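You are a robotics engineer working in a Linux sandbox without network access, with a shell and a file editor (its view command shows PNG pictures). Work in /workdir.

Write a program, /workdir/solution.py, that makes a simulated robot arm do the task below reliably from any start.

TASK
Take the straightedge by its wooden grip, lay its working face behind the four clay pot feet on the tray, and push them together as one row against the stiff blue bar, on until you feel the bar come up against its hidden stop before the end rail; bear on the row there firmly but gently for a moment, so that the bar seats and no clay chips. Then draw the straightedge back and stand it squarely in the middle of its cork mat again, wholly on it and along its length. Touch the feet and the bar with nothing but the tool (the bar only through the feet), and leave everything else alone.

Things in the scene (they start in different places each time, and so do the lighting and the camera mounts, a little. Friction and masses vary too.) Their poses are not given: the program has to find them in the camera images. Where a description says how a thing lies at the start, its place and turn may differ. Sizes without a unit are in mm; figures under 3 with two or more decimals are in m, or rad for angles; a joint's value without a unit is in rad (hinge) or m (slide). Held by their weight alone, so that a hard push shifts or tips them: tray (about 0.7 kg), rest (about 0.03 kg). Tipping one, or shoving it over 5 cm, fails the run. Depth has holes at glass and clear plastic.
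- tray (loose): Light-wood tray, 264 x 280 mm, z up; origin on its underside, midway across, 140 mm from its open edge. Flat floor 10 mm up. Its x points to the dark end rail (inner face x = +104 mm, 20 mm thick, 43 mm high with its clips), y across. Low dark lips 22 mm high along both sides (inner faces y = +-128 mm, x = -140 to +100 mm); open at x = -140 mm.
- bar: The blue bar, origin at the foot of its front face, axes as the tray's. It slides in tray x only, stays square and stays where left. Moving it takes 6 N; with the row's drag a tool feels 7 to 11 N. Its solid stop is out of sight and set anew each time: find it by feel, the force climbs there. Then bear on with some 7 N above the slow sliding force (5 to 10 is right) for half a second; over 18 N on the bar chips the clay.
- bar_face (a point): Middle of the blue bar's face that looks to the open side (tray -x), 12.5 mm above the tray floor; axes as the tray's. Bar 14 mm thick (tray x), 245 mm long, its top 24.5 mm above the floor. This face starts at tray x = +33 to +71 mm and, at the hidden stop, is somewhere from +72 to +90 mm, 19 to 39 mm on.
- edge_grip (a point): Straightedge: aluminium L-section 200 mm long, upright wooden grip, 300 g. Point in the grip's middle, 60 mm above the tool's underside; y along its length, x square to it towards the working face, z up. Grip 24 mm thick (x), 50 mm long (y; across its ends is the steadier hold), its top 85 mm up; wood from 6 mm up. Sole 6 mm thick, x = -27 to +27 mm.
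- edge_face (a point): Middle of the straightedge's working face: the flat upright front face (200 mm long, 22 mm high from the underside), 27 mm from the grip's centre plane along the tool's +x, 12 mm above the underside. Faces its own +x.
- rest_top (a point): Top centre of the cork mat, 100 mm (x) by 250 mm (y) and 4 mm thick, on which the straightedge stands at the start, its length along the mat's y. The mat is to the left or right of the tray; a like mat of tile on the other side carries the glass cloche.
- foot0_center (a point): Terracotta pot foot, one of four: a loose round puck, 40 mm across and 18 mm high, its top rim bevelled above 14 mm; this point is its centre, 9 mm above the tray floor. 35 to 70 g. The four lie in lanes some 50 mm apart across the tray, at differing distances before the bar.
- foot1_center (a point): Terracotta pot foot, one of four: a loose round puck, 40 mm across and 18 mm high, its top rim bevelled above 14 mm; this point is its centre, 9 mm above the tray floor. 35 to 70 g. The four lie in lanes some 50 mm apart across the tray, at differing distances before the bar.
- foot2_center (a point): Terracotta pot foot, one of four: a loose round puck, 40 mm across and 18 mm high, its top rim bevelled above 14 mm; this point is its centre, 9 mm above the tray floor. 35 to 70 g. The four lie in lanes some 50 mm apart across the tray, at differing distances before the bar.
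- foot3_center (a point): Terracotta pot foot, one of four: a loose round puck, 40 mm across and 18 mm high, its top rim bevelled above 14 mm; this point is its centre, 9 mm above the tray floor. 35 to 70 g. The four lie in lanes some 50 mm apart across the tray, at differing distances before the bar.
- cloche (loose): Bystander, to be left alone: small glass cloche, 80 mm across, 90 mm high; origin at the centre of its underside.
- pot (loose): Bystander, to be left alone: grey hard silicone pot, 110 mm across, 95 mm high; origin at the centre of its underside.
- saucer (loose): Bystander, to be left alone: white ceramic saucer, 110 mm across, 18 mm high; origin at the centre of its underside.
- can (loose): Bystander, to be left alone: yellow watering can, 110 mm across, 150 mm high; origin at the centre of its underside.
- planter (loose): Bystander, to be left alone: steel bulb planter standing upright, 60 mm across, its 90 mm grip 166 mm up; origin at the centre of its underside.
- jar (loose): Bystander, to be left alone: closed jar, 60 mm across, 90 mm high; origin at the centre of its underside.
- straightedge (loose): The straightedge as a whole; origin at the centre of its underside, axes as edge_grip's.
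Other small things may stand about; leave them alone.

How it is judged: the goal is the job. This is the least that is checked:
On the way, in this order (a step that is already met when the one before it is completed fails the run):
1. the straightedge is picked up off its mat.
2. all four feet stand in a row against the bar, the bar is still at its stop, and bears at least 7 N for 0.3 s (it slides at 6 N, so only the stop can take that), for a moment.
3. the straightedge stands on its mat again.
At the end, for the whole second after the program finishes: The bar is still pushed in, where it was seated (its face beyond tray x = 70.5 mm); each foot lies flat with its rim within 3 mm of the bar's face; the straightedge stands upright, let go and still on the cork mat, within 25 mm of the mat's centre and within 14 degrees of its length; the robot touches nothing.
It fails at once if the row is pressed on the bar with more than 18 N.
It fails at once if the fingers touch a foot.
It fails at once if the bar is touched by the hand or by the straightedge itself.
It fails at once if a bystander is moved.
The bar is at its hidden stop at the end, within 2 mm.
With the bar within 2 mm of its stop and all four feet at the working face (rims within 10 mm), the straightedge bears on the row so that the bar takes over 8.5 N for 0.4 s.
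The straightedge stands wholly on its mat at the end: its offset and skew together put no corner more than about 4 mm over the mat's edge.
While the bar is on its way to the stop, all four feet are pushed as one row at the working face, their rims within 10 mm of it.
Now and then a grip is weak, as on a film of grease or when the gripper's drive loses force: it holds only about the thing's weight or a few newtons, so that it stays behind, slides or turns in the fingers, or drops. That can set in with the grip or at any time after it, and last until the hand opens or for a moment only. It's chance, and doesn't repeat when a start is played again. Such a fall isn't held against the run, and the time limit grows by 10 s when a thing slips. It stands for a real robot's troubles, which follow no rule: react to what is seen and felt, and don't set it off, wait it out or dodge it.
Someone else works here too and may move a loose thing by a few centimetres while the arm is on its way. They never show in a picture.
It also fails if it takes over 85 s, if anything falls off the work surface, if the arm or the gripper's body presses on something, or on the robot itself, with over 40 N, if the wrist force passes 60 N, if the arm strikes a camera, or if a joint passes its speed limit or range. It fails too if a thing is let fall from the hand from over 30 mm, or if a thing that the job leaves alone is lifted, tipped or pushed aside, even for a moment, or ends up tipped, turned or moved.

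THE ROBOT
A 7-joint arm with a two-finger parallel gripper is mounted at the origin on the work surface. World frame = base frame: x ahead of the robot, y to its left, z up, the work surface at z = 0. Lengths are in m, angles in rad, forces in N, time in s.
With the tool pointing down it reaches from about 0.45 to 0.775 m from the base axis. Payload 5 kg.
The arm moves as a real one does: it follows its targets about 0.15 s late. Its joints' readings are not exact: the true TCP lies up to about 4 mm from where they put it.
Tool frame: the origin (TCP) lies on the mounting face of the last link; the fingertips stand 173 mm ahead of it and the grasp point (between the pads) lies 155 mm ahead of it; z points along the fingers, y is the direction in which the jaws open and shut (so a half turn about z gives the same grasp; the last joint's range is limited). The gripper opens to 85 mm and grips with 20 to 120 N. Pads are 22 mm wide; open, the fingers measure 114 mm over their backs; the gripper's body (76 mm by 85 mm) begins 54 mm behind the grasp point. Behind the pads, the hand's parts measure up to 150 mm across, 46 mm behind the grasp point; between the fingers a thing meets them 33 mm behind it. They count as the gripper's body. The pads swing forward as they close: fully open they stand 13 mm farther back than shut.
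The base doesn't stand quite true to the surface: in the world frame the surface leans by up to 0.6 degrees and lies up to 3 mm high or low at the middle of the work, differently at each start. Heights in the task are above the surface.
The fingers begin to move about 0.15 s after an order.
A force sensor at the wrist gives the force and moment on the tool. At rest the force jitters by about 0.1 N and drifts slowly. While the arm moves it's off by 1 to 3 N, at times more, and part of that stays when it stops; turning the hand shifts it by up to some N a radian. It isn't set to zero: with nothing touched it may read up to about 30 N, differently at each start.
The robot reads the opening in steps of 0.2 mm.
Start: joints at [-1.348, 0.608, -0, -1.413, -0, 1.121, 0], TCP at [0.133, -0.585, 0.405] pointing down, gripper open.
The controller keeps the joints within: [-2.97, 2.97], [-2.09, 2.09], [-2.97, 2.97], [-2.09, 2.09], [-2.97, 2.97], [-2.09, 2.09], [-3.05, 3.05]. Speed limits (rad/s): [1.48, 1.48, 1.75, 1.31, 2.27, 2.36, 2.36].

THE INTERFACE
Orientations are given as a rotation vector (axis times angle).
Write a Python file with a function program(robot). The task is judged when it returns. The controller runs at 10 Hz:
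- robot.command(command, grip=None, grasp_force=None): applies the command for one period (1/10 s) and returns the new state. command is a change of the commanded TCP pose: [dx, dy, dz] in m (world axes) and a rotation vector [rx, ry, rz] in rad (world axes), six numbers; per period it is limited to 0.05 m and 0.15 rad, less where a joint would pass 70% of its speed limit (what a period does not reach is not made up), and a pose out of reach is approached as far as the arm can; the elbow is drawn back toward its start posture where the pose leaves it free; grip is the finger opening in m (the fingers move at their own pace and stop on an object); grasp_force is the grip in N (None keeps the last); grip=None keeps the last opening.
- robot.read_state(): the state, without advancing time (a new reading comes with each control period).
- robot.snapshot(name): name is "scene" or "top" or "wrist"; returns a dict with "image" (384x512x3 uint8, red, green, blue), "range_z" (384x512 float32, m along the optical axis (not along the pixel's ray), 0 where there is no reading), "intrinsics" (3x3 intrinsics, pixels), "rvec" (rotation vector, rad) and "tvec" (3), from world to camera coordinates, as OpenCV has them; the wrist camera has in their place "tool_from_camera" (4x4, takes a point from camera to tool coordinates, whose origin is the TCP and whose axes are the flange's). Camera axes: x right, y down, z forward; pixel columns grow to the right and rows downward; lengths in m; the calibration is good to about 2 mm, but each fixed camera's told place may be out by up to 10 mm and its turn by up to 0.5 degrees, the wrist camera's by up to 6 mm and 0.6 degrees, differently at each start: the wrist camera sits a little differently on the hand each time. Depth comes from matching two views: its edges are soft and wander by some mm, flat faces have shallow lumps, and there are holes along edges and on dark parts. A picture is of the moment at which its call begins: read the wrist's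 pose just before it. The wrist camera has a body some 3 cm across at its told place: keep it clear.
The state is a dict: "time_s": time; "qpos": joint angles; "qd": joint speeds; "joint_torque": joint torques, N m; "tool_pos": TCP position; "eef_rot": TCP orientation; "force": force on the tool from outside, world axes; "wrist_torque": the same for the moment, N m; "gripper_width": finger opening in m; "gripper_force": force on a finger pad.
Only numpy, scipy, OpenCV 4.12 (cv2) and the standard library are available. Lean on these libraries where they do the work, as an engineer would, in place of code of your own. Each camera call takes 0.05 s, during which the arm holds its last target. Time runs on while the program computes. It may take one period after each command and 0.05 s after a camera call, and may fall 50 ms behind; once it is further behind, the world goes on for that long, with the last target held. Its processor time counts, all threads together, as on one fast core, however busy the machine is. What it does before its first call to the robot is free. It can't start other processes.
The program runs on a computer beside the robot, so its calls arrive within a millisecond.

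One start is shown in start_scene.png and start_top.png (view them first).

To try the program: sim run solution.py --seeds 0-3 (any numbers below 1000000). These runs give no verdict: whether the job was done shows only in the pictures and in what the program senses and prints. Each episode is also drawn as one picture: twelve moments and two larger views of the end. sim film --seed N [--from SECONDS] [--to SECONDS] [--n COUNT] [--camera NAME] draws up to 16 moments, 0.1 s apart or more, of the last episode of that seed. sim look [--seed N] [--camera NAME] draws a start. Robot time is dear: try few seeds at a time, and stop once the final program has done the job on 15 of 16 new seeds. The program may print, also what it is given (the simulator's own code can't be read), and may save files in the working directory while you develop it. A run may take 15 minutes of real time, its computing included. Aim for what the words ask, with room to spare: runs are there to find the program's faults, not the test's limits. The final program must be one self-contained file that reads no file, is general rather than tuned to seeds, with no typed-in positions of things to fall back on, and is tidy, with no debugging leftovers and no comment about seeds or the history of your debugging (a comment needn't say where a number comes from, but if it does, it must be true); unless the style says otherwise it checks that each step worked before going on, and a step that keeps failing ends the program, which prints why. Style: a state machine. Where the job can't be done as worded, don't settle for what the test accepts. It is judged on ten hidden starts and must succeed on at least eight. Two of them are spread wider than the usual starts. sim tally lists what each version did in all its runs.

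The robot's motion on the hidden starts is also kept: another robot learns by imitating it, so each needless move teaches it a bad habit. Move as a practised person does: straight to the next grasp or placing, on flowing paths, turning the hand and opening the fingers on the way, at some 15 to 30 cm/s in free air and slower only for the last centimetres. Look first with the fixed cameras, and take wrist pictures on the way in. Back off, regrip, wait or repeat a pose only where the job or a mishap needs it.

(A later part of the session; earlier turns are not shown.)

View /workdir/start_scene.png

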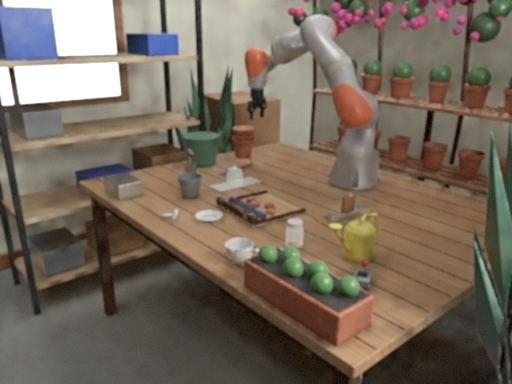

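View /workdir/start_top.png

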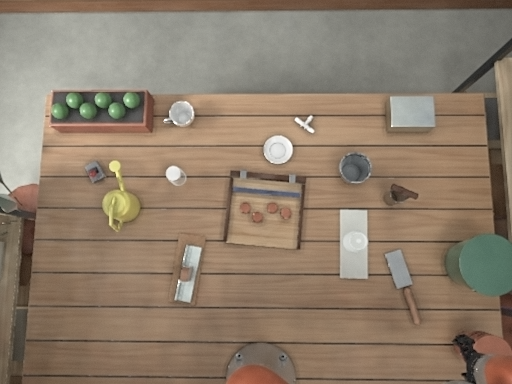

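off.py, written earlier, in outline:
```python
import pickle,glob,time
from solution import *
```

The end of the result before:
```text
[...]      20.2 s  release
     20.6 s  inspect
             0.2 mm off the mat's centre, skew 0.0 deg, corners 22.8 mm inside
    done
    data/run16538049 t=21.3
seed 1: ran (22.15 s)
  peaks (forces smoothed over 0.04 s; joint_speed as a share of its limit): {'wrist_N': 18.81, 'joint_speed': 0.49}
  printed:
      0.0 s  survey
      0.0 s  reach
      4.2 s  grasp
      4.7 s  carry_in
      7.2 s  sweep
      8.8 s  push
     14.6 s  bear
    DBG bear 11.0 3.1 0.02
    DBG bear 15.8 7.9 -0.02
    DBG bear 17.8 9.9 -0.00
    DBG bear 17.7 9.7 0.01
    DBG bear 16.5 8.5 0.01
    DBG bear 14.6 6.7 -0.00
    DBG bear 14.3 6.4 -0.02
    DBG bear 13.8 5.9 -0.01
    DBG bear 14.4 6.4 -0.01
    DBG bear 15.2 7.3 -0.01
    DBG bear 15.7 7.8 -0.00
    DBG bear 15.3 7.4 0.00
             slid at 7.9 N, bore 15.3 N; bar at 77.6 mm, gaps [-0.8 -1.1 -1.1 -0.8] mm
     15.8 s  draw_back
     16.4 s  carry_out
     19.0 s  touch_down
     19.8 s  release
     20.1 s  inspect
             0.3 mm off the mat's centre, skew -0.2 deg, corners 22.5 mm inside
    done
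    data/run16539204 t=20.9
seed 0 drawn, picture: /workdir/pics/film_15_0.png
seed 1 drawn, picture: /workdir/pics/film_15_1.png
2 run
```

```bash
cd /workdir; cat > show.py <<'E'
import pickle,sys,numpy as np
from off import *
np.set_printoptions(precision=2,suppress=True,linewidth=200,floatmode='fixed')
L=pickle.load(open('data/run%s.log'%sys.argv[1],'rb'));sel=sys.argv[2:]
for w,c,s,j in L:
    if sel and w not in sel:continue
    R=j['tray'][:3,:3];tp=local(j['tray'],s['tool_pos'])*1000
    print(w[:8].ljust(8),'%.2f'%s['time_s'],'c',np.r_[c[:3]@R*1000,np.degrees(c[3:])],'p',tp.round(1),'F',(s['force']-L[0][2]['force'])@R,'M',(s['wrist_torque']-L[0][2]['wrist_torque'])@R,'%.1f %.0f'%(s['gripper_width']*1000,s['gripper_force']),'tray',np.array(fmt(j['tray']))[[0,1,3]],'%.1f'%(j['bar']*1000))
E
python3 show.py 16539204 | awk '{if($1=="push" && n++>12 && n<44) next; print}'; python3 show.py 16538049 push bear | tail -18
```

View /workdir/pics/film_15_1.png

```text
reach    0.20 c [ 5.01 -0.37 -5.05 -0.00 -0.00  1.40] p [-663.20 -532.60  404.20] F [0.00 0.00 0.00] M [0.00 0.00 0.00] 85.5 0 tray [632.33 103.56  15.29] 50.0
reach    0.30 c [10.02 -0.67 -0.67 -0.00 -0.00  2.80] p [-659.70 -532.90  401.60] F [-0.28  0.17 -0.77] M [ 0.00 -0.01 -0.01] 85.0 0 tray [632.33 103.56  15.29] 50.0
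reach    0.40 c [15.04 -0.81  0.00 -0.00 -0.00  4.19] p [-651.90 -533.40  399.90] F [ 0.02 -0.07 -0.30] M [ 0.02  0.01 -0.00] 85.0 0 tray [632.33 103.56  15.29] 50.0
reach    0.50 c [20.07 -0.44  0.00 -0.00 -0.00  5.58] p [-639.10 -534.10  399.20] F [ 0.15  0.84 -0.09] M [ 0.01  0.02 -0.01] 85.0 0 tray [632.33 103.56  15.29] 50.0
reach    0.60 c [20.11  0.24  0.00 -0.00 -0.00  5.58] p [-621.90 -534.70  399.00] F [ 0.92  0.40 -0.59] M [ 0.00 -0.01 -0.01] 85.0 0 tray [632.33 103.56  15.29] 50.0
reach    0.70 c [20.10  0.93  0.00 -0.00 -0.00  5.58] p [-602.70 -534.80  399.00] F [ 1.63  0.34 -1.45] M [ 0.00 -0.02 -0.05] 85.0 0 tray [632.33 103.56  15.29] 50.0
reach    0.80 c [20.08  1.62  0.00 -0.00 -0.00  5.57] p [-582.80 -534.20  399.00] F [ 1.40  0.13 -0.49] M [ 0.00 -0.01 -0.03] 85.0 0 tray [632.33 103.56  15.29] 50.0
reach    0.90 c [20.02  2.30  0.00 -0.00 -0.00  5.57] p [-562.80 -532.90  399.00] F [ 1.90  0.92 -0.65] M [ 0.02 -0.02 -0.05] 85.0 0 tray [632.33 103.56  15.29] 50.0
reach    1.00 c [19.95  2.98  0.00 -0.00 -0.00  5.56] p [-542.70 -530.90  399.00] F [2.00 0.56 0.24] M [-0.00 -0.02 -0.08] 85.0 0 tray [632.33 103.56  15.29] 50.0
reach    1.10 c [19.85  3.66  0.00 -0.00 -0.00  5.56] p [-522.80 -528.30  399.00] F [ 1.34  1.39 -0.67] M [ 0.01  0.01 -0.08] 85.0 0 tray [632.33 103.56  15.29] 50.0
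reach    1.20 c [19.72  4.34  0.00 -0.00 -0.00  5.56] p [-502.90 -524.90  399.00] F [ 2.29  1.47 -1.09] M [-0.00 -0.01 -0.09] 85.0 0 tray [632.33 103.56  15.29] 50.0
reach    1.30 c [19.58  5.01  0.00 -0.00 -0.00  5.55] p [-483.10 -520.90  399.00] F [2.10 1.66 0.47] M [-0.01 -0.01 -0.09] 85.0 0 tray [632.33 103.56  15.29] 50.0
reach    1.40 c [19.41  5.68  0.00 -0.00 -0.00  5.55] p [-463.40 -516.20  399.00] F [ 3.12  2.09 -0.80] M [-0.01  0.01 -0.10] 85.0 0 tray [632.33 103.56  15.29] 50.0
reach    1.50 c [19.21  6.35  0.00 -0.00 -0.00  5.54] p [-444.00 -510.80  399.00] F [ 2.47  2.03 -0.86] M [ 0.00  0.02 -0.10] 85.0 0 tray [632.33 103.56  15.29] 50.0
reach    1.60 c [18.99  7.00  0.00 -0.00 -0.00  5.54] p [-424.60 -504.80  399.00] F [ 2.30  3.74 -1.64] M [-0.01  0.03 -0.10] 85.0 0 tray [632.33 103.56  15.29] 50.0
reach    1.70 c [18.75  7.66  0.00 -0.00 -0.00  5.54] p [-405.60 -498.10  399.00] F [ 1.88  2.57 -0.96] M [-0.03 -0.00 -0.11] 85.0 0 tray [632.33 103.56  15.29] 50.0
reach    1.80 c [18.49  8.30 -2.02  0.00 -0.00  5.53] p [-386.70 -490.80  398.80] F [2.17 3.79 0.65] M [-0.01  0.03 -0.14] 85.0 0 tray [632.33 103.56  15.29] 50.0
reach    1.90 c [18.20  8.94 -4.29  0.00 -0.00  5.53] p [-368.10 -482.80  397.30] F [3.01 3.58 0.59] M [-0.02  0.04 -0.13] 85.0 0 tray [632.33 103.56  15.29] 50.0
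reach    2.00 c [17.89  9.56 -4.39  0.00 -0.00  5.53] p [-349.70 -474.20  394.20] F [ 2.53  3.74 -0.84] M [-0.02  0.03 -0.12] 85.0 0 tray [632.33 103.56  15.29] 50.0
reach    2.10 c [17.56 10.18 -4.43  0.00 -0.00  5.52] p [-331.70 -464.90  390.20] F [ 2.44  4.09 -0.40] M [-0.04  0.05 -0.12] 85.0 0 tray [632.33 103.56  15.29] 50.0
reach    2.20 c [17.20 10.79 -4.45  0.00 -0.00  5.52] p [-314.00 -455.00  385.90] F [ 3.08  4.56 -1.42] M [-0.05  0.05 -0.12] 85.0 0 tray [632.33 103.56  15.29] 50.0
reach    2.30 c [16.83 11.39 -4.46  0.00 -0.00  5.52] p [-296.60 -444.50  381.50] F [ 3.13  4.47 -0.46] M [-0.03  0.04 -0.14] 85.0 0 tray [632.33 103.56  15.29] 50.0
reach    2.40 c [16.42 11.98 -4.46  0.00 -0.00  5.52] p [-279.60 -433.40  377.10] F [1.87 3.95 0.42] M [-0.05  0.04 -0.12] 85.0 0 tray [632.33 103.56  15.29] 50.0
reach    2.50 c [15.99 12.56 -4.46  0.00 -0.00  5.51] p [-263.00 -421.70  372.60] F [ 2.36  5.08 -0.48] M [-0.05  0.05 -0.08] 85.0 0 tray [632.33 103.56  15.29] 50.0
reach    2.65 c [15.80  9.37 -4.67  0.04  0.24  6.05] p [-242.60 -406.50  367.00] F [1.01 5.25 0.21] M [-0.06  0.07 -0.12] 85.0 0 tray [632.33 103.56  15.29] 50.0
reach    2.75 c [15.54  9.92 -6.93  0.01  0.12  6.04] p [-229.60 -398.20  363.00] F [0.74 4.73 0.84] M [-0.08  0.07 -0.10] 85.0 0 tray [632.33 103.56  15.29] 50.0
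reach    2.85 c [ 15.24  10.48 -10.93  -0.00   0.06   6.02] p [-214.80 -388.80  356.90] F [1.28 4.99 0.30] M [-0.08  0.04 -0.10] 85.0 0 tray [632.33 103.56  15.29] 50.0
reach    3.00 c [ 13.15   9.61 -13.23   0.02   0.02   5.01] p [-196.00 -376.10  345.20] F [-0.62  5.19  0.31] M [-0.08  0.07 -0.10] 85.0 0 tray [632.33 103.56  15.29] 50.0
reach    3.10 c [ 10.73   8.38 -13.76   0.01   0.01   4.16] p [-185.00 -368.20  335.10] F [ 0.22  5.41 -0.31] M [-0.10  0.02 -0.08] 85.0 0 tray [632.33 103.56  15.29] 50.0
reach    3.20 c [  8.42   6.95 -13.51   0.00   0.00   3.32] p [-174.10 -360.00  322.60] F [ 1.32  5.63 -1.23] M [-0.09  0.00 -0.07] 85.0 0 tray [632.33 103.56  15.29] 50.0
reach    3.35 c [  5.72   4.86 -12.32   0.03  -0.00   2.89] p [-162.60 -350.60  306.00] F [-0.79  5.18 -0.31] M [-0.09  0.01 -0.05] 85.0 0 tray [632.33 103.56  15.29] 50.0
reach    3.45 c [  3.85   3.39 -16.62   0.01  -0.00   1.97] p [-157.20 -346.20  295.30] F [-0.03  6.14  0.79] M [-0.10 -0.00 -0.06] 85.0 0 tray [632.33 103.56  15.29] 50.0
reach    3.55 c [  2.03   1.84 -18.00   0.01  -0.00   1.05] p [-152.90 -342.50  280.80] F [ 0.00  6.30 -0.39] M [-0.08 -0.01 -0.05] 85.0 0 tray [632.33 103.56  15.29] 50.0
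reach    3.70 c [  0.11   1.31 -15.67  -0.09  -0.02  -0.37] p [-149.50 -339.20  260.00] F [-0.31  5.48 -0.62] M [-0.10  0.02 -0.05] 85.0 0 tray [632.33 103.56  15.29] 50.0
reach    3.80 c [ -0.00  -0.00 -11.67  -0.04  -0.01   0.00] p [-148.80 -338.10  247.10] F [ 0.23  5.62 -0.63] M [-0.08  0.02 -0.05] 85.0 0 tray [632.33 103.56  15.29] 50.0
reach    3.90 c [ 0.00  0.00 -7.67 -0.02 -0.00  0.00] p [-148.60 -337.50  235.00] F [-0.85  6.03 -1.24] M [-0.11  0.02 -0.06] 85.0 0 tray [632.33 103.56  15.29] 50.0
reach    4.05 c [ 0.18 -0.53 -3.56  0.06 -0.01 -0.19] p [-148.60 -337.30  223.50] F [-0.39  6.17 -0.91] M [-0.06  0.02 -0.04] 85.0 0 tray [632.33 103.56  15.29] 50.0
reach    4.15 c [-0.00 -0.00  0.00  0.03 -0.01  0.00] p [-148.50 -337.50  219.70] F [-0.19  5.49 -0.98] M [-0.11  0.02 -0.07] 85.0 0 tray [632.33 103.56  15.29] 50.0
grasp    4.25 c [0.00 0.00 0.00 0.00 0.00 0.00] p [-148.50 -337.70  218.10] F [-0.42  5.46 -0.90] M [-0.12  0.02 -0.03] 85.0 0 tray [632.33 103.56  15.29] 50.0
grasp    4.35 c [0.00 0.00 0.00 0.00 0.00 0.00] p [-148.40 -337.70  217.70] F [-0.56  5.94 -0.34] M [-0.08  0.02 -0.05] 79.4 0 tray [632.33 103.56  15.29] 50.0
grasp    4.45 c [0.00 0.00 0.00 0.00 0.00 0.00] p [-148.40 -337.80  217.50] F [-0.58  5.70 -0.58] M [-0.10  0.02 -0.06] 65.8 0 tray [632.33 103.56  15.29] 50.0
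grasp    4.55 c [0.00 0.00 0.00 0.00 0.00 0.00] p [-148.40 -337.80  217.50] F [-0.44  5.79 -0.64] M [-0.09  0.02 -0.06] 51.2 0 tray [632.33 103.56  15.29] 50.0
grasp    4.65 c [0.00 0.00 0.00 0.00 0.00 0.00] p [-148.30 -337.90  217.80] F [-0.29  4.70  7.58] M [-0.26 -0.05 -0.05] 48.9 115 tray [632.33 103.56  15.29] 50.0
carry_in 4.80 c [ 0.00  0.00  7.00 -0.10 -0.23  0.00] p [-148.40 -337.80  218.30] F [-0.42  6.04 -4.65] M [-0.09  0.04 -0.04] 48.9 114 tray [632.33 103.56  15.29] 50.0
carry_in 4.90 c [ 0.00  0.00 14.00 -0.05 -0.12  0.00] p [-148.50 -337.70  222.90] F [-0.59  5.78 -5.02] M [-0.09  0.03 -0.05] 48.9 114 tray [632.33 103.56  15.29] 50.0
carry_in 5.05 c [ 2.14  5.51 13.60 -0.04 -0.06 -1.07] p [-148.30 -337.30  236.10] F [-1.30  4.92 -4.53] M [-0.16  0.06 -0.06] 48.9 114 tray [632.33 103.56  15.29] 50.0
carry_in 5.15 c [ 4.20 11.04  9.60 -0.02 -0.03 -2.15] p [-146.80 -333.40  246.30] F [-0.92  4.26 -3.25] M [-0.18  0.08 -0.05] 48.9 114 tray [632.33 103.56  15.29] 50.0
carry_in 5.25 c [ 6.04 16.64  5.60 -0.01 -0.02 -3.24] p [-143.40 -324.80  256.30] F [-0.80  4.66 -3.97] M [-0.17  0.08 -0.05] 48.9 114 tray [632.33 103.56  15.29] 50.0
carry_in 5.40 c [ 7.18 22.37  1.38 -0.04  0.03 -4.34] p [-136.80 -307.00  265.10] F [-1.18  3.21 -3.51] M [-0.21  0.09 -0.05] 48.9 114 tray [632.33 103.56  15.29] 50.0
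carry_in 5.50 c [ 6.24 22.61  0.00 -0.02  0.02 -4.38] p [-131.40 -290.30  267.30] F [-0.32  4.09 -3.17] M [-0.16  0.04 -0.06] 48.9 114 tray [632.33 103.56  15.29] 50.0
carry_in 5.60 c [ 5.28 22.78  0.00 -0.01  0.01 -4.41] p [-125.20 -269.50  268.20] F [ 0.58  5.90 -3.89] M [-0.10  0.03 -0.08] 48.9 114 tray [632.33 103.56  15.29] 50.0
carry_in 5.75 c [ 4.30 22.87  0.54 -0.01  0.05 -4.46] p [-118.30 -241.50  268.50] F [ 0.88  5.49 -4.04] M [-0.18  0.06 -0.11] 48.9 114 tray [632.33 103.56  15.29] 50.0
carry_in 5.85 c [ 3.30 22.95  0.00 -0.01  0.02 -4.50] p [-114.70 -222.90  268.80] F [ 0.75  4.83 -3.72] M [-0.13  0.04 -0.10] 48.9 114 tray [632.33 103.56  15.29] 50.0
carry_in 5.95 c [ 2.29 22.99  0.00 -0.00  0.01 -4.53] p [-111.10 -201.20  269.00] F [ 0.41  5.49 -4.14] M [-0.10  0.03 -0.09] 48.9 114 tray [632.33 103.56  15.29] 50.0
carry_in 6.10 c [ 1.21 22.99  0.34  0.07 -0.00 -4.56] p [-107.80 -172.80  269.10] F [ 1.05  4.44 -3.32] M [-0.13  0.03 -0.10] 48.9 114 tray [632.33 103.56  15.29] 50.0
carry_in 6.20 c [ 0.16 22.93  0.00  0.04 -0.00 -4.60] p [-106.70 -154.00  269.30] F [ 1.37  5.27 -3.16] M [-0.11  0.02 -0.10] 48.9 114 tray [632.33 103.56  15.29] 50.0
carry_in 6.30 c [-0.90 22.81  0.00  0.02 -0.00 -4.64] p [-106.10 -132.30  269.40] F [ 2.17  4.53 -4.07] M [-0.05  0.04 -0.11] 48.9 114 tray [632.33 103.56  15.29] 50.0
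carry_in 6.45 c [ 3.59 20.62 -0.02  0.05  0.02 -5.33] p [-114.70  -88.70  269.40] F [ 1.48  3.76 -4.04] M [-0.08  0.10 -0.11] 48.9 114 tray [644.85  90.66  15.20] 50.0
carry_in 6.55 c [ 2.29 17.82  0.00  0.02  0.01 -4.60] p [-112.90  -71.70  269.40] F [ 1.90  5.38 -3.07] M [-0.02  0.04 -0.12] 48.9 114 tray [644.85  90.66  15.20] 50.0
carry_in 6.65 c [ 1.32 14.88  0.00  0.01  0.00 -3.84] p [-110.60  -54.00  269.40] F [ 1.94  4.42 -3.57] M [-0.02  0.01 -0.13] 48.9 114 tray [644.85  90.66  15.20] 50.0
carry_in 6.80 c [ 1.05 11.42 -0.09  0.05  0.02 -3.13] p [-108.60  -34.70  269.40] F [ 1.87  4.72 -4.69] M [-0.02  0.05 -0.14] 48.9 114 tray [644.68  91.29  15.25] 50.0
carry_in 6.90 c [ 0.54  8.53 -7.09  0.03  0.01 -2.34] p [-107.70  -24.70  268.70] F [ 2.32  4.29 -2.84] M [-0.00  0.03 -0.13] 48.9 114 tray [644.68  91.29  15.25] 50.0
carry_in 7.00 c [  0.22   5.64 -12.21   0.01   0.00  -1.55] p [-107.00  -15.60  263.90] F [ 2.19  4.57 -2.32] M [ 0.01  0.02 -0.14] 48.9 114 tray [644.68  91.29  15.25] 50.0
carry_in 7.15 c [  0.06   2.91 -11.37   0.07  -0.06  -0.12] p [-107.20   -6.10  252.10] F [ 2.48  4.96 -2.64] M [-0.01  0.04 -0.13] 48.9 114 tray [645.20  91.53  15.82] 50.0
carry_in 7.25 c [-0.01 -0.00 -7.37  0.03 -0.03 -0.00] p [-107.10   -3.20  243.40] F [ 2.23  4.30 -3.82] M [-0.00  0.04 -0.15] 48.9 114 tray [645.20  91.53  15.82] 50.0
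sweep    7.35 c [ 6.99 -0.14 -3.57  0.02 -0.01 -0.00] p [-106.40   -2.00  235.60] F [ 0.65  3.97 -4.14] M [-0.01  0.11 -0.12] 48.9 114 tray [645.20  91.53  15.82] 50.0
sweep    7.50 c [ 7.00 -0.18 -0.25 -0.01  0.03  0.02] p [-101.10   -1.90  229.30] F [ 1.73  3.99 -3.52] M [-0.03  0.08 -0.11] 48.9 114 tray [645.06  92.00  15.99] 50.0
sweep    7.60 c [ 7.00 -0.15  0.00 -0.00  0.02  0.02] p [-95.70  -1.90 228.10] F [ 2.18  4.01 -3.82] M [-0.03  0.05 -0.15] 48.9 114 tray [645.06  92.00  15.99] 50.0
sweep    7.70 c [ 7.00 -0.12  0.00 -0.00  0.01  0.02] p [-89.30  -2.10 227.70] F [ 2.21  3.61 -3.52] M [-0.03  0.04 -0.15] 48.9 114 tray [645.06  92.00  15.99] 50.0
sweep    7.85 c [ 7.00 -0.05 -0.05  0.01  0.00 -0.02] p [-80.70  -2.60 227.50] F [ 1.43  4.38 -3.50] M [-0.04  0.12 -0.13] 48.9 114 tray [645.05  92.06  15.75] 50.0
sweep    7.95 c [ 7.00 -0.02  0.00  0.01  0.00 -0.01] p [-74.90  -2.70 227.40] F [ 2.06  3.86 -3.25] M [-0.03  0.17 -0.11] 48.9 114 tray [645.05  92.06  15.75] 50.0
sweep    8.05 c [ 7.00  0.00  0.00  0.00  0.00 -0.01] p [-68.30  -2.70 227.40] F [ 1.65  4.61 -3.94] M [-0.02  0.15 -0.14] 48.9 114 tray [645.05  92.06  15.75] 50.0
sweep    8.20 c [ 7.00  0.11  0.08 -0.01  0.03 -0.02] p [-59.70  -2.70 227.40] F [ 1.83  4.44 -3.88] M [-0.02  0.18 -0.12] 48.9 114 tray [645.04  92.07  15.79] 50.0
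sweep    8.30 c [ 7.00  0.15  0.00 -0.00  0.01 -0.02] p [-53.90  -2.60 227.40] F [ 1.50  4.33 -3.28] M [-0.03  0.16 -0.14] 48.9 114 tray [645.04  92.07  15.79] 50.0
sweep    8.40 c [ 7.00  0.18  0.00 -0.00  0.01 -0.02] p [-47.30  -2.50 227.50] F [ 2.23  3.83 -3.47] M [-0.03  0.15 -0.12] 48.9 114 tray [645.04  92.07  15.79] 50.0
sweep    8.55 c [ 6.98  0.10  0.04  0.01  0.00 -0.15] p [-38.70  -2.70 227.50] F [ 1.06  4.31 -3.40] M [-0.04  0.27 -0.12] 48.9 114 tray [645.00  92.24  15.40] 49.5
sweep    8.65 c [ 6.98  0.13  0.00  0.01  0.00 -0.15] p [-32.90  -2.60 227.50] F [ 1.26  4.12 -3.86] M [-0.05  0.26 -0.12] 48.9 114 tray [645.00  92.24  15.40] 49.5
sweep    8.75 c [ 3.93  0.10  0.00  0.00  0.00 -0.08] p [-26.70  -2.50 227.50] F [ 2.35  3.85 -3.66] M [-0.04  0.17 -0.14] 48.9 114 tray [645.00  92.24  15.40] 49.5
push     8.90 c [ 0.70  0.00 -0.00  0.00  0.00  0.00] p [-20.80  -2.30 227.50] F [ 1.89  3.93 -3.55] M [-0.05  0.18 -0.12] 48.9 114 tray [645.02  92.14  15.35] 50.0
push     9.00 c [ 0.70  0.00 -0.00  0.00  0.00  0.00] p [-19.30  -2.30 227.50] F [ 1.73  3.82 -3.67] M [-0.04  0.21 -0.14] 48.9 114 tray [645.02  92.14  15.35] 50.0
push     9.10 c [ 0.70  0.00 -0.00  0.00  0.00  0.00] p [-18.40  -2.30 227.50] F [ 1.55  3.94 -3.84] M [-0.04  0.21 -0.13] 48.9 114 tray [645.02  92.14  15.35] 50.0
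push     9.20 c [ 0.70  0.00 -0.00  0.00  0.00  0.00] p [-17.60  -2.30 227.50] F [ 1.75  3.99 -3.76] M [-0.04  0.22 -0.13] 48.9 114 tray [645.02  92.14  15.35] 50.0
push     9.35 c [ 0.70  0.00 -0.00  0.00  0.00  0.00] p [-16.70  -2.30 227.50] F [ 1.49  3.83 -3.71] M [-0.02  0.25 -0.11] 48.9 114 tray [645.02  92.14  15.35] 50.0
push     9.45 c [ 0.70  0.00 -0.00  0.00  0.00  0.00] p [-16.10  -2.30 227.50] F [ 1.51  3.95 -3.67] M [-0.03  0.21 -0.14] 48.9 114 tray [645.02  92.14  15.35] 50.0
push     9.55 c [ 0.70  0.00 -0.00  0.00  0.00  0.00] p [-15.40  -2.30 227.50] F [ 1.82  4.07 -3.75] M [-0.03  0.22 -0.12] 48.9 114 tray [645.02  92.14  15.35] 50.0
push     9.65 c [ 0.70  0.00 -0.00  0.00  0.00  0.00] p [-14.80  -2.30 227.50] F [ 0.63  3.79 -3.07] M [-0.07  0.49 -0.21] 48.9 114 tray [645.02  92.14  15.35] 50.0
push     9.80 c [ 0.70  0.00 -0.00  0.00  0.00  0.00] p [-14.10  -2.30 227.30] F [-4.94  3.89 -0.94] M [-0.09  1.80 -0.28] 48.9 114 tray [645.02  92.14  15.35] 50.0
push     9.90 c [ 0.70  0.00 -0.00  0.00  0.00 -0.02] p [-13.70  -2.30 227.30] F [-5.79  3.65 -0.83] M [-0.13  2.00 -0.26] 48.9 114 tray [645.02  92.14  15.35] 50.0
push     10.00 c [ 0.70  0.00 -0.00  0.00 -0.00 -0.02] p [-13.00  -2.30 227.30] F [-5.61  3.82 -1.04] M [-0.08  2.04 -0.20] 48.9 114 tray [645.02  92.14  15.35] 50.0
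push     10.10 c [ 0.70  0.00 -0.00 -0.00 -0.00 -0.01] p [-12.30  -2.30 227.30] F [-5.77  3.86 -0.88] M [-0.08  2.02 -0.19] 48.9 114 tray [645.02  92.14  15.35] 50.0
push     10.25 c [ 0.70  0.00 -0.00  0.00  0.00 -0.01] p [-11.40  -2.30 227.30] F [-5.69  3.64 -0.69] M [-0.09  2.01 -0.15] 48.9 114 tray [645.02  92.14  15.35] 50.0
push     13.70 c [ 0.70  0.00 -0.00  0.00  0.00 -0.00] p [ 10.10  -2.30 227.10] F [-6.35  3.92 -0.77] M [-0.04  2.14 -0.12] 48.9 114 tray [645.02  92.14  15.35] 50.0
push     13.85 c [ 0.70  0.00 -0.00  0.00  0.00  0.00] p [ 11.00  -2.30 227.10] F [-6.15  4.05 -0.84] M [-0.02  2.16 -0.11] 48.9 114 tray [645.02  92.14  15.35] 50.0
push     13.95 c [ 0.70  0.00 -0.00  0.00 -0.00  0.00] p [ 11.50  -2.30 227.10] F [-6.40  4.02 -0.57] M [-0.03  2.17 -0.10] 48.9 114 tray [645.02  92.14  15.35] 50.0
push     14.05 c [ 0.70  0.00 -0.00 -0.00  0.00  0.00] p [ 12.20  -2.30 227.10] F [-6.15  3.96 -0.61] M [-0.04  2.19 -0.10] 48.9 114 tray [645.02  92.14  15.35] 50.0
push     14.15 c [ 0.70  0.00 -0.00  0.00 -0.00  0.00] p [ 12.90  -2.30 227.10] F [-6.15  3.88 -0.48] M [-0.03  2.17 -0.11] 48.9 114 tray [645.02  92.14  15.35] 50.0
push     14.30 c [ 0.70  0.00 -0.00 -0.00 -0.00  0.00] p [ 13.80  -2.30 227.10] F [-6.23  3.96 -0.54] M [-0.03  2.16 -0.14] 48.9 114 tray [645.02  92.14  15.35] 50.0
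push     14.40 c [ 0.70  0.00 -0.00  0.00 -0.00 -0.00] p [ 14.30  -2.30 227.10] F [-6.37  4.03 -0.47] M [-0.02  2.18 -0.13] 48.9 114 tray [645.02  92.14  15.35] 50.0
push     14.50 c [ 0.70  0.00 -0.00  0.00  0.00 -0.00] p [ 15.00  -2.30 227.10] F [-6.53  4.31 -0.82] M [-0.03  2.19 -0.12] 48.9 114 tray [645.02  92.14  15.35] 50.0
push     14.60 c [ 0.70  0.00 -0.00 -0.00 -0.00  0.00] p [ 15.60  -2.30 227.10] F [-9.32  3.97  0.32] M [-0.04  2.94 -0.11] 48.9 114 tray [645.02  92.14  15.35] 50.0
bear     14.75 c [ 0.24  0.00 -0.00  0.00  0.00  0.00] p [ 16.20  -2.30 226.90] F [-14.12   3.69   1.99] M [-0.05  4.10 -0.15] 48.9 114 tray [645.02  92.14  15.35] 50.0
bear     14.85 c [-0.05 -0.00  0.00  0.00  0.00 -0.00] p [ 16.30  -2.30 226.90] F [-16.12   4.12   3.09] M [-0.05  4.47 -0.13] 48.9 114 tray [645.02  92.14  15.35] 50.0
bear     14.95 c [-0.17 -0.00  0.00  0.00 -0.00 -0.00] p [ 16.40  -2.30 226.90] F [-15.99   3.99   3.07] M [-0.00  4.52 -0.12] 48.9 114 tray [645.02  92.14  15.35] 50.0
bear     15.05 c [-0.16 -0.00  0.00 -0.00 -0.00  0.00] p [ 16.30  -2.30 226.90] F [-14.79   4.24   1.54] M [-0.04  4.21 -0.12] 48.9 114 tray [645.02  92.14  15.35] 50.0
bear     15.20 c [-0.09 -0.00  0.00  0.00  0.00  0.00] p [ 16.20  -2.30 226.90] F [-12.95   3.56  -0.14] M [-0.10  3.83 -0.13] 48.9 114 tray [645.02  92.14  15.35] 50.0
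bear     15.30 c [ 0.02  0.00 -0.00 -0.00 -0.00 -0.00] p [ 16.20  -2.30 226.80] F [-12.63   3.67  -0.82] M [-0.14  3.68 -0.14] 48.9 114 tray [645.02  92.14  15.35] 50.0
bear     15.40 c [ 0.04  0.00 -0.00  0.00  0.00 -0.00] p [ 16.10  -2.30 226.80] F [-12.10   3.56  -0.83] M [-0.13  3.65 -0.14] 48.9 114 tray [645.02  92.14  15.35] 50.0
bear     15.50 c [ 0.07  0.00 -0.00 -0.00  0.00 -0.00] p [ 16.20  -2.30 226.80] F [-12.69   3.42  -0.51] M [-0.12  3.75 -0.14] 48.9 114 tray [645.02  92.14  15.35] 50.0
bear     15.65 c [ 0.03  0.00 -0.00  0.00 -0.00 -0.00] p [ 16.20  -2.40 226.90] F [-13.55   3.24   0.39] M [-0.16  3.96 -0.13] 48.9 114 tray [645.02  92.14  15.35] 50.0
bear     15.75 c [-0.02 -0.00  0.00  0.00 -0.00 -0.00] p [ 16.20  -2.40 226.90] F [-14.03   3.26   0.60] M [-0.20  4.03 -0.13] 48.9 114 tray [645.02  92.14  15.35] 50.0
bear     15.85 c [-0.05 -0.00  0.00 -0.00 -0.00 -0.00] p [ 16.20  -2.40 226.90] F [-13.62   3.24   0.84] M [-0.20  4.00 -0.12] 48.9 114 tray [645.02  92.14  15.35] 50.0
draw_bac 16.00 c [-7.05 -0.10  0.75  0.04 -0.16  0.00] p [ 13.40  -2.00 226.90] F [-4.47  3.63 -4.56] M [-0.07  1.90 -0.16] 48.9 114 tray [647.13  92.39  15.40] 77.6
draw_bac 16.10 c [-14.05  -0.18   2.07   0.02  -0.08   0.01] p [  9.20  -2.00 227.90] F [ 3.84  3.74 -3.76] M [-0.02 -0.09 -0.12] 48.9 114 tray [647.13  92.39  15.40] 77.6
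draw_bac 16.20 c [-21.05  -0.15   8.80   0.01  -0.04   0.01] p [ -1.80  -2.20 230.00] F [ 3.49  4.41 -4.72] M [-0.03 -0.08 -0.13] 48.9 114 tray [647.13  92.39  15.40] 77.6
draw_bac 16.35 c [-14.42   0.08  12.04   0.01  -0.02   0.01] p [-22.70  -2.40 238.10] F [ 2.30  3.80 -4.71] M [-0.04  0.03 -0.13] 48.9 114 tray [647.13  92.39  15.40] 77.6
draw_bac 16.45 c [-19.51   0.24   8.04   0.00  -0.01   0.01] p [-35.90  -2.40 246.50] F [ 3.74  4.13 -3.63] M [-0.04 -0.03 -0.12] 48.9 114 tray [647.13  92.39  15.40] 77.6
carry_ou 16.55 c [-15.63  -4.46   6.32   0.07  -0.13   0.99] p [-52.40  -2.70 255.00] F [ 2.02  4.76 -3.70] M [ 0.02  0.06 -0.13] 48.9 114 tray [647.13  92.39  15.40] 77.6
carry_ou 16.70 c [-11.60  -9.02   1.93   0.05  -0.09   1.98] p [-72.50  -6.60 263.50] F [ 2.54  5.28 -3.17] M [ 0.05  0.04 -0.14] 48.9 114 tray [647.13  92.39  15.40] 77.6
carry_ou 16.80 c [ -7.46 -13.48   0.00   0.03  -0.05   2.97] p [-82.80 -13.10 265.90] F [ 2.01  5.38 -3.26] M [ 0.06  0.08 -0.14] 48.9 114 tray [647.13  92.39  15.40] 77.6
carry_ou 16.90 c [ -3.31 -17.90   0.00   0.02  -0.02   3.98] p [-91.10 -24.30 266.90] F [ 1.97  5.01 -3.55] M [ 0.05  0.13 -0.13] 48.9 114 tray [647.13  92.39  15.40] 77.6
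carry_ou 17.05 c [  0.16 -22.11   0.36  -0.02   0.01   4.92] p [-97.40 -44.10 267.30] F [ 1.71  6.18 -3.74] M [ 0.09  0.10 -0.11] 48.9 114 tray [647.13  92.39  15.40] 77.6
carry_ou 17.15 c [ -0.76 -22.18   0.00  -0.01   0.01   4.89] p [-98.40 -60.80 267.50] F [ 2.93  5.99 -3.90] M [ 0.02  0.03 -0.12] 48.9 114 tray [647.13  92.39  15.40] 77.6
carry_ou 17.25 c [ -1.69 -22.21   0.00  -0.01   0.00   4.86] p [-99.10 -81.20 267.60] F [ 1.93  5.05 -4.13] M [-0.02  0.06 -0.13] 48.9 114 tray [647.13  92.39  15.40] 77.6
carry_ou 17.40 c [ -2.62 -22.16   0.71  -0.05   0.06   4.85] p [-101.00 -108.60  267.70] F [ 1.72  5.46 -4.20] M [ 0.02  0.05 -0.13] 48.9 114 tray [647.13  92.39  15.40] 77.6
carry_ou 17.50 c [ -3.54 -22.11   0.00  -0.03   0.03   4.82] p [-102.90 -126.70  268.00] F [ 2.22  5.94 -3.89] M [-0.02  0.02 -0.13] 48.9 114 tray [647.13  92.39  15.40] 77.6
carry_ou 17.60 c [ -4.46 -22.01   0.00  -0.01   0.01   4.79] p [-105.90 -147.60  268.20] F [ 1.19  5.59 -3.22] M [-0.08  0.04 -0.12] 48.9 114 tray [647.13  92.39  15.40] 77.6
carry_ou 17.75 c [ -5.49 -21.79   0.62  -0.05   0.03   4.79] p [-111.10 -174.90  268.40] F [ 1.34  6.70 -3.09] M [-0.01  0.01 -0.11] 48.9 114 tray [647.13  92.39  15.40] 77.6
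carry_ou 17.85 c [ -6.40 -21.61   0.00  -0.02   0.01   4.76] p [-115.30 -192.80  268.70] F [ 2.02  6.08 -3.27] M [-0.04  0.03 -0.10] 48.9 114 tray [647.13  92.39  15.40] 77.6
carry_ou 17.95 c [ -7.32 -21.39   0.00  -0.01   0.01   4.73] p [-120.90 -213.20  268.90] F [ 1.14  5.89 -4.03] M [-0.09  0.03 -0.08] 48.9 114 tray [647.13  92.39  15.40] 77.6
carry_ou 18.10 c [ -8.35 -21.13   0.34  -0.06   0.01   4.69] p [-129.70 -239.90  269.00] F [ 1.68  6.51 -3.45] M [-0.03 -0.01 -0.09] 48.9 114 tray [647.13  92.39  15.40] 77.6
carry_ou 18.20 c [ -8.02 -17.96   0.00  -0.03   0.00   4.02] p [-136.10 -256.90  269.10] F [ 1.11  5.85 -3.06] M [-0.10  0.02 -0.08] 48.9 114 tray [647.13  92.39  15.40] 77.6
carry_ou 18.30 c [ -7.31 -14.79   0.00  -0.01   0.00   3.35] p [-143.70 -274.70  269.20] F [ 0.53  5.71 -3.63] M [-0.17  0.03 -0.07] 48.9 114 tray [647.13  92.39  15.40] 77.6
carry_ou 18.45 c [ -6.35 -11.61  -4.47  -0.05  -0.02   2.69] p [-153.10 -294.60  268.80] F [-0.24  6.32 -2.66] M [-0.07 -0.00 -0.07] 48.9 114 tray [647.13  92.39  15.40] 77.6
carry_ou 18.55 c [ -5.05  -8.64 -10.79  -0.02  -0.01   2.02] p [-158.40 -304.80  265.60] F [-0.64  5.63 -1.62] M [-0.12  0.03 -0.06] 48.9 114 tray [647.13  92.39  15.40] 77.6
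carry_ou 18.65 c [ -3.55  -5.75 -12.02  -0.01  -0.01   1.36] p [-163.60 -314.00  257.80] F [-0.62  5.33 -3.01] M [-0.15  0.02 -0.05] 48.9 114 tray [647.13  92.39  15.40] 77.6
carry_ou 18.80 c [ -1.44  -3.90 -11.05  -0.03  -0.02   0.79] p [-168.80 -322.70  244.40] F [-0.59  5.57 -2.83] M [-0.11  0.02 -0.04] 48.9 114 tray [647.13  92.39  15.40] 77.6
carry_ou 18.90 c [-0.20 -0.48 -7.87 -0.02 -0.01  0.10] p [-170.40 -326.20  235.70] F [-0.84  4.76 -3.08] M [-0.16  0.03 -0.04] 48.9 114 tray [647.13  92.39  15.40] 77.6
carry_ou 19.00 c [-0.00  0.00 -3.81 -0.01 -0.01  0.00] p [-171.20 -327.90  227.50] F [-0.82  5.59 -4.43] M [-0.13  0.05 -0.04] 48.9 114 tray [647.13  92.39  15.40] 77.6
touch_do 19.10 c [0.00 0.00 0.00 0.00 0.00 0.00] p [-171.50 -328.40  222.20] F [-0.52  5.83 -4.50] M [-0.11  0.01 -0.04] 48.9 114 tray [647.13  92.39  15.40] 77.6
touch_do 19.20 c [0.00 0.00 0.00 0.00 0.00 0.00] p [-171.60 -328.60  220.10] F [-0.71  5.60 -3.63] M [-0.10  0.03 -0.05] 48.9 114 tray [647.13  92.39  15.40] 77.6
touch_do 19.30 c [ 0.00  0.00 -0.30  0.00  0.00  0.00] p [-171.60 -328.70  219.50] F [-0.64  5.57 -3.55] M [-0.11  0.02 -0.06] 48.9 114 tray [647.13  92.39  15.40] 77.6
touch_do 19.40 c [ 0.00  0.00 -0.30  0.00  0.00  0.00] p [-171.60 -328.70  219.10] F [-0.33  5.54 -3.53] M [-0.11  0.01 -0.05] 48.9 114 tray [647.13  92.39  15.40] 77.6
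touch_do 19.50 c [ 0.00  0.00 -0.30  0.00  0.00  0.00] p [-171.60 -328.70  218.80] F [-0.64  5.74 -3.26] M [-0.10  0.02 -0.05] 48.9 114 tray [647.13  92.39  15.40] 77.6
touch_do 19.60 c [ 0.00  0.00 -0.30  0.00  0.00  0.00] p [-171.60 -328.70  218.50] F [-0.50  5.57 -3.28] M [-0.11 -0.00 -0.03] 48.9 114 tray [647.13  92.39  15.40] 77.6
touch_do 19.70 c [ 0.00  0.00 -0.30  0.00  0.00  0.00] p [-171.60 -328.70  218.20] F [-0.59  5.42 -3.29] M [-0.11  0.02 -0.04] 48.9 114 tray [647.13  92.39  15.40] 77.6
touch_do 19.80 c [ 0.00  0.00 -0.30  0.00  0.00  0.00] p [-171.60 -328.70  218.00] F [-2.24  6.45  2.12] M [ 0.02  0.06 -0.02] 48.9 114 tray [647.13  92.39  15.40] 77.6
release  19.90 c [0.00 0.00 0.38 0.00 0.00 0.00] p [-171.50 -328.80  217.90] F [-3.51  7.77  5.95] M [ 0.21  0.26 -0.02] 48.9 115 tray [647.13  92.39  15.40] 77.6
release  20.00 c [0.00 0.00 0.00 0.00 0.00 0.00] p [-171.50 -328.80  217.90] F [-0.56  5.83 -0.57] M [-0.11  0.02 -0.05] 54.8 0 tray [647.13  92.39  15.40] 77.6
release  20.10 c [0.00 0.00 0.00 0.00 0.00 0.00] p [-171.50 -328.80  217.90] F [-0.58  5.57 -0.79] M [-0.09 -0.01 -0.02] 69.2 0 tray [647.13  92.39  15.40] 77.6
inspect  20.20 c [ 0.00  0.00  7.00 -0.00  0.00  0.00] p [-171.60 -328.70  218.60] F [-0.56  5.94 -1.15] M [-0.09  0.01 -0.06] 82.4 0 tray [647.13  92.39  15.40] 77.6
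inspect  20.30 c [ 0.00  0.00 14.00 -0.00  0.00  0.00] p [-171.60 -328.70  223.50] F [-0.75  5.70 -2.43] M [-0.09  0.02 -0.02] 85.0 0 tray [647.13  92.39  15.40] 77.6
inspect  20.40 c [ 0.00  0.00 17.90 -0.00  0.00  0.00] p [-171.50 -328.80  234.20] F [-0.99  5.48 -2.00] M [-0.11  0.01 -0.03] 85.0 0 tray [647.13  92.39  15.40] 77.6
inspect  20.50 c [ 0.00  0.00 13.90 -0.00  0.00  0.00] p [-171.40 -328.90  249.10] F [-0.26  5.82 -0.73] M [-0.10  0.01 -0.05] 85.0 0 tray [647.13  92.39  15.40] 77.6
inspect  20.65 c [ 0.00  0.00  9.90 -0.00  0.00  0.00] p [-171.40 -328.90  267.20] F [-0.70  5.68 -0.91] M [-0.08  0.02 -0.05] 85.0 0 tray [647.13  92.39  15.40] 77.6
inspect  20.75 c [ 0.00  0.00  5.90 -0.00 -0.00  0.00] p [-171.50 -328.80  275.90] F [-0.65  5.58 -0.61] M [-0.10  0.02 -0.03] 85.0 0 tray [647.13  92.39  15.40] 77.6
inspect  20.85 c [0.00 0.00 1.40 0.00 0.00 0.00] p [-171.50 -328.80  282.80] F [-0.74  5.49 -0.03] M [-0.10  0.03 -0.03] 85.0 0 tray [647.13  92.39  15.40] 77.6
push     13.45 c [ 0.70  0.00 -0.00  0.00 -0.00  0.00] p [  4.50  -4.10 229.50] F [-10.85  -2.03  -1.10] M [-0.16  1.91 -0.04] 48.9 114 tray [667.28  87.33 -16.74] 50.1
push     13.55 c [ 0.70  0.00 -0.00 -0.00  0.00  0.00] p [  5.10  -4.10 229.50] F [-10.76  -2.02  -1.23] M [-0.15  1.92 -0.05] 48.9 114 tray [667.28  87.33 -16.74] 50.1
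push     13.65 c [ 0.70  0.00 -0.00  0.00 -0.00  0.00] p [  5.80  -4.10 229.50] F [-10.72  -2.00  -1.44] M [-0.14  1.91 -0.04] 48.9 114 tray [667.28  87.33 -16.74] 50.1
push     13.80 c [ 0.70  0.00 -0.00 -0.00  0.00  0.00] p [  6.70  -4.10 229.50] F [-10.71  -2.37  -1.17] M [-0.13  1.91 -0.05] 48.9 114 tray [667.28  87.33 -16.74] 50.1
push     13.90 c [ 0.70  0.00 -0.00  0.00 -0.00 -0.00] p [  7.30  -4.10 229.50] F [-10.77  -2.23  -1.04] M [-0.14  1.93 -0.07] 48.9 114 tray [667.28  87.33 -16.74] 50.1
push     14.00 c [ 0.70  0.00 -0.00 -0.00  0.00 -0.00] p [  7.90  -4.10 229.50] F [-10.70  -1.92  -1.06] M [-0.14  1.93 -0.04] 48.9 114 tray [667.28  87.33 -16.74] 50.1
push     14.10 c [ 0.70  0.00 -0.00  0.00 -0.00  0.00] p [  8.60  -4.10 229.50] F [-10.96  -1.96  -0.80] M [-0.14  1.94 -0.03] 48.9 114 tray [667.28  87.33 -16.74] 50.1
push     14.25 c [ 0.70  0.00 -0.00  0.00 -0.00  0.00] p [  9.50  -4.10 229.50] F [-10.74  -2.09  -1.08] M [-0.14  1.92 -0.02] 48.9 114 tray [667.28  87.33 -16.74] 50.1
push     14.35 c [ 0.70  0.00 -0.00 -0.00  0.00  0.00] p [ 10.10  -4.10 229.50] F [-10.70  -2.16  -1.09] M [-0.14  1.93 -0.04] 48.9 114 tray [667.28  87.33 -16.74] 50.1
push     14.45 c [ 0.70  0.00 -0.00 -0.00 -0.00  0.00] p [ 10.70  -4.10 229.50] F [-10.85  -2.21  -1.21] M [-0.14  1.94 -0.03] 48.9 114 tray [667.28  87.33 -16.74] 50.1
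push     14.55 c [ 0.70  0.00 -0.00  0.00 -0.00  0.00] p [ 11.30  -4.10 229.40] F [-15.20  -2.14  -0.12] M [-0.16  2.99 -0.08] 48.9 114 tray [667.28  87.33 -16.74] 50.1
bear     14.70 c [ 0.15  0.00 -0.00 -0.00  0.00 -0.00] p [ 11.90  -4.00 229.30] F [-16.55  -2.40  -0.62] M [-0.21  3.42 -0.05] 48.9 114 tray [667.28  87.33 -16.74] 50.1
bear     14.80 c [ 0.07  0.00 -0.00  0.00 -0.00 -0.00] p [ 12.20  -4.00 229.30] F [-16.65  -2.27  -0.88] M [-0.18  3.41 -0.04] 48.9 114 tray [667.28  87.33 -16.74] 50.1
bear     14.90 c [ 0.07  0.00 -0.00 -0.00  0.00  0.00] p [ 12.30  -4.00 229.30] F [-16.88  -2.39  -0.71] M [-0.21  3.43 -0.05] 48.9 114 tray [667.28  87.33 -16.74] 50.1
bear     15.00 c [ 0.05  0.00 -0.00 -0.00  0.00 -0.00] p [ 12.40  -4.00 229.30] F [-16.78  -2.29  -0.88] M [-0.20  3.42 -0.03] 48.9 114 tray [667.28  87.33 -16.74] 50.1
bear     15.15 c [ 0.06  0.00 -0.00  0.00 -0.00  0.00] p [ 12.40  -4.00 229.30] F [-17.06  -2.33  -0.82] M [-0.20  3.43 -0.05] 48.9 114 tray [667.28  87.33 -16.74] 50.1
bear     15.25 c [ 0.04  0.00 -0.00  0.00  0.00 -0.00] p [ 12.50  -4.00 229.30] F [-16.79  -2.18  -0.56] M [-0.19  3.43 -0.05] 48.9 114 tray [667.28  87.33 -16.74] 50.1
bear     15.35 c [ 0.06  0.00 -0.00  0.00 -0.00 -0.00] p [ 12.50  -4.00 229.30] F [-16.75  -2.47  -0.54] M [-0.20  3.43 -0.02] 48.9 114 tray [667.28  87.33 -16.74] 50.1
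```

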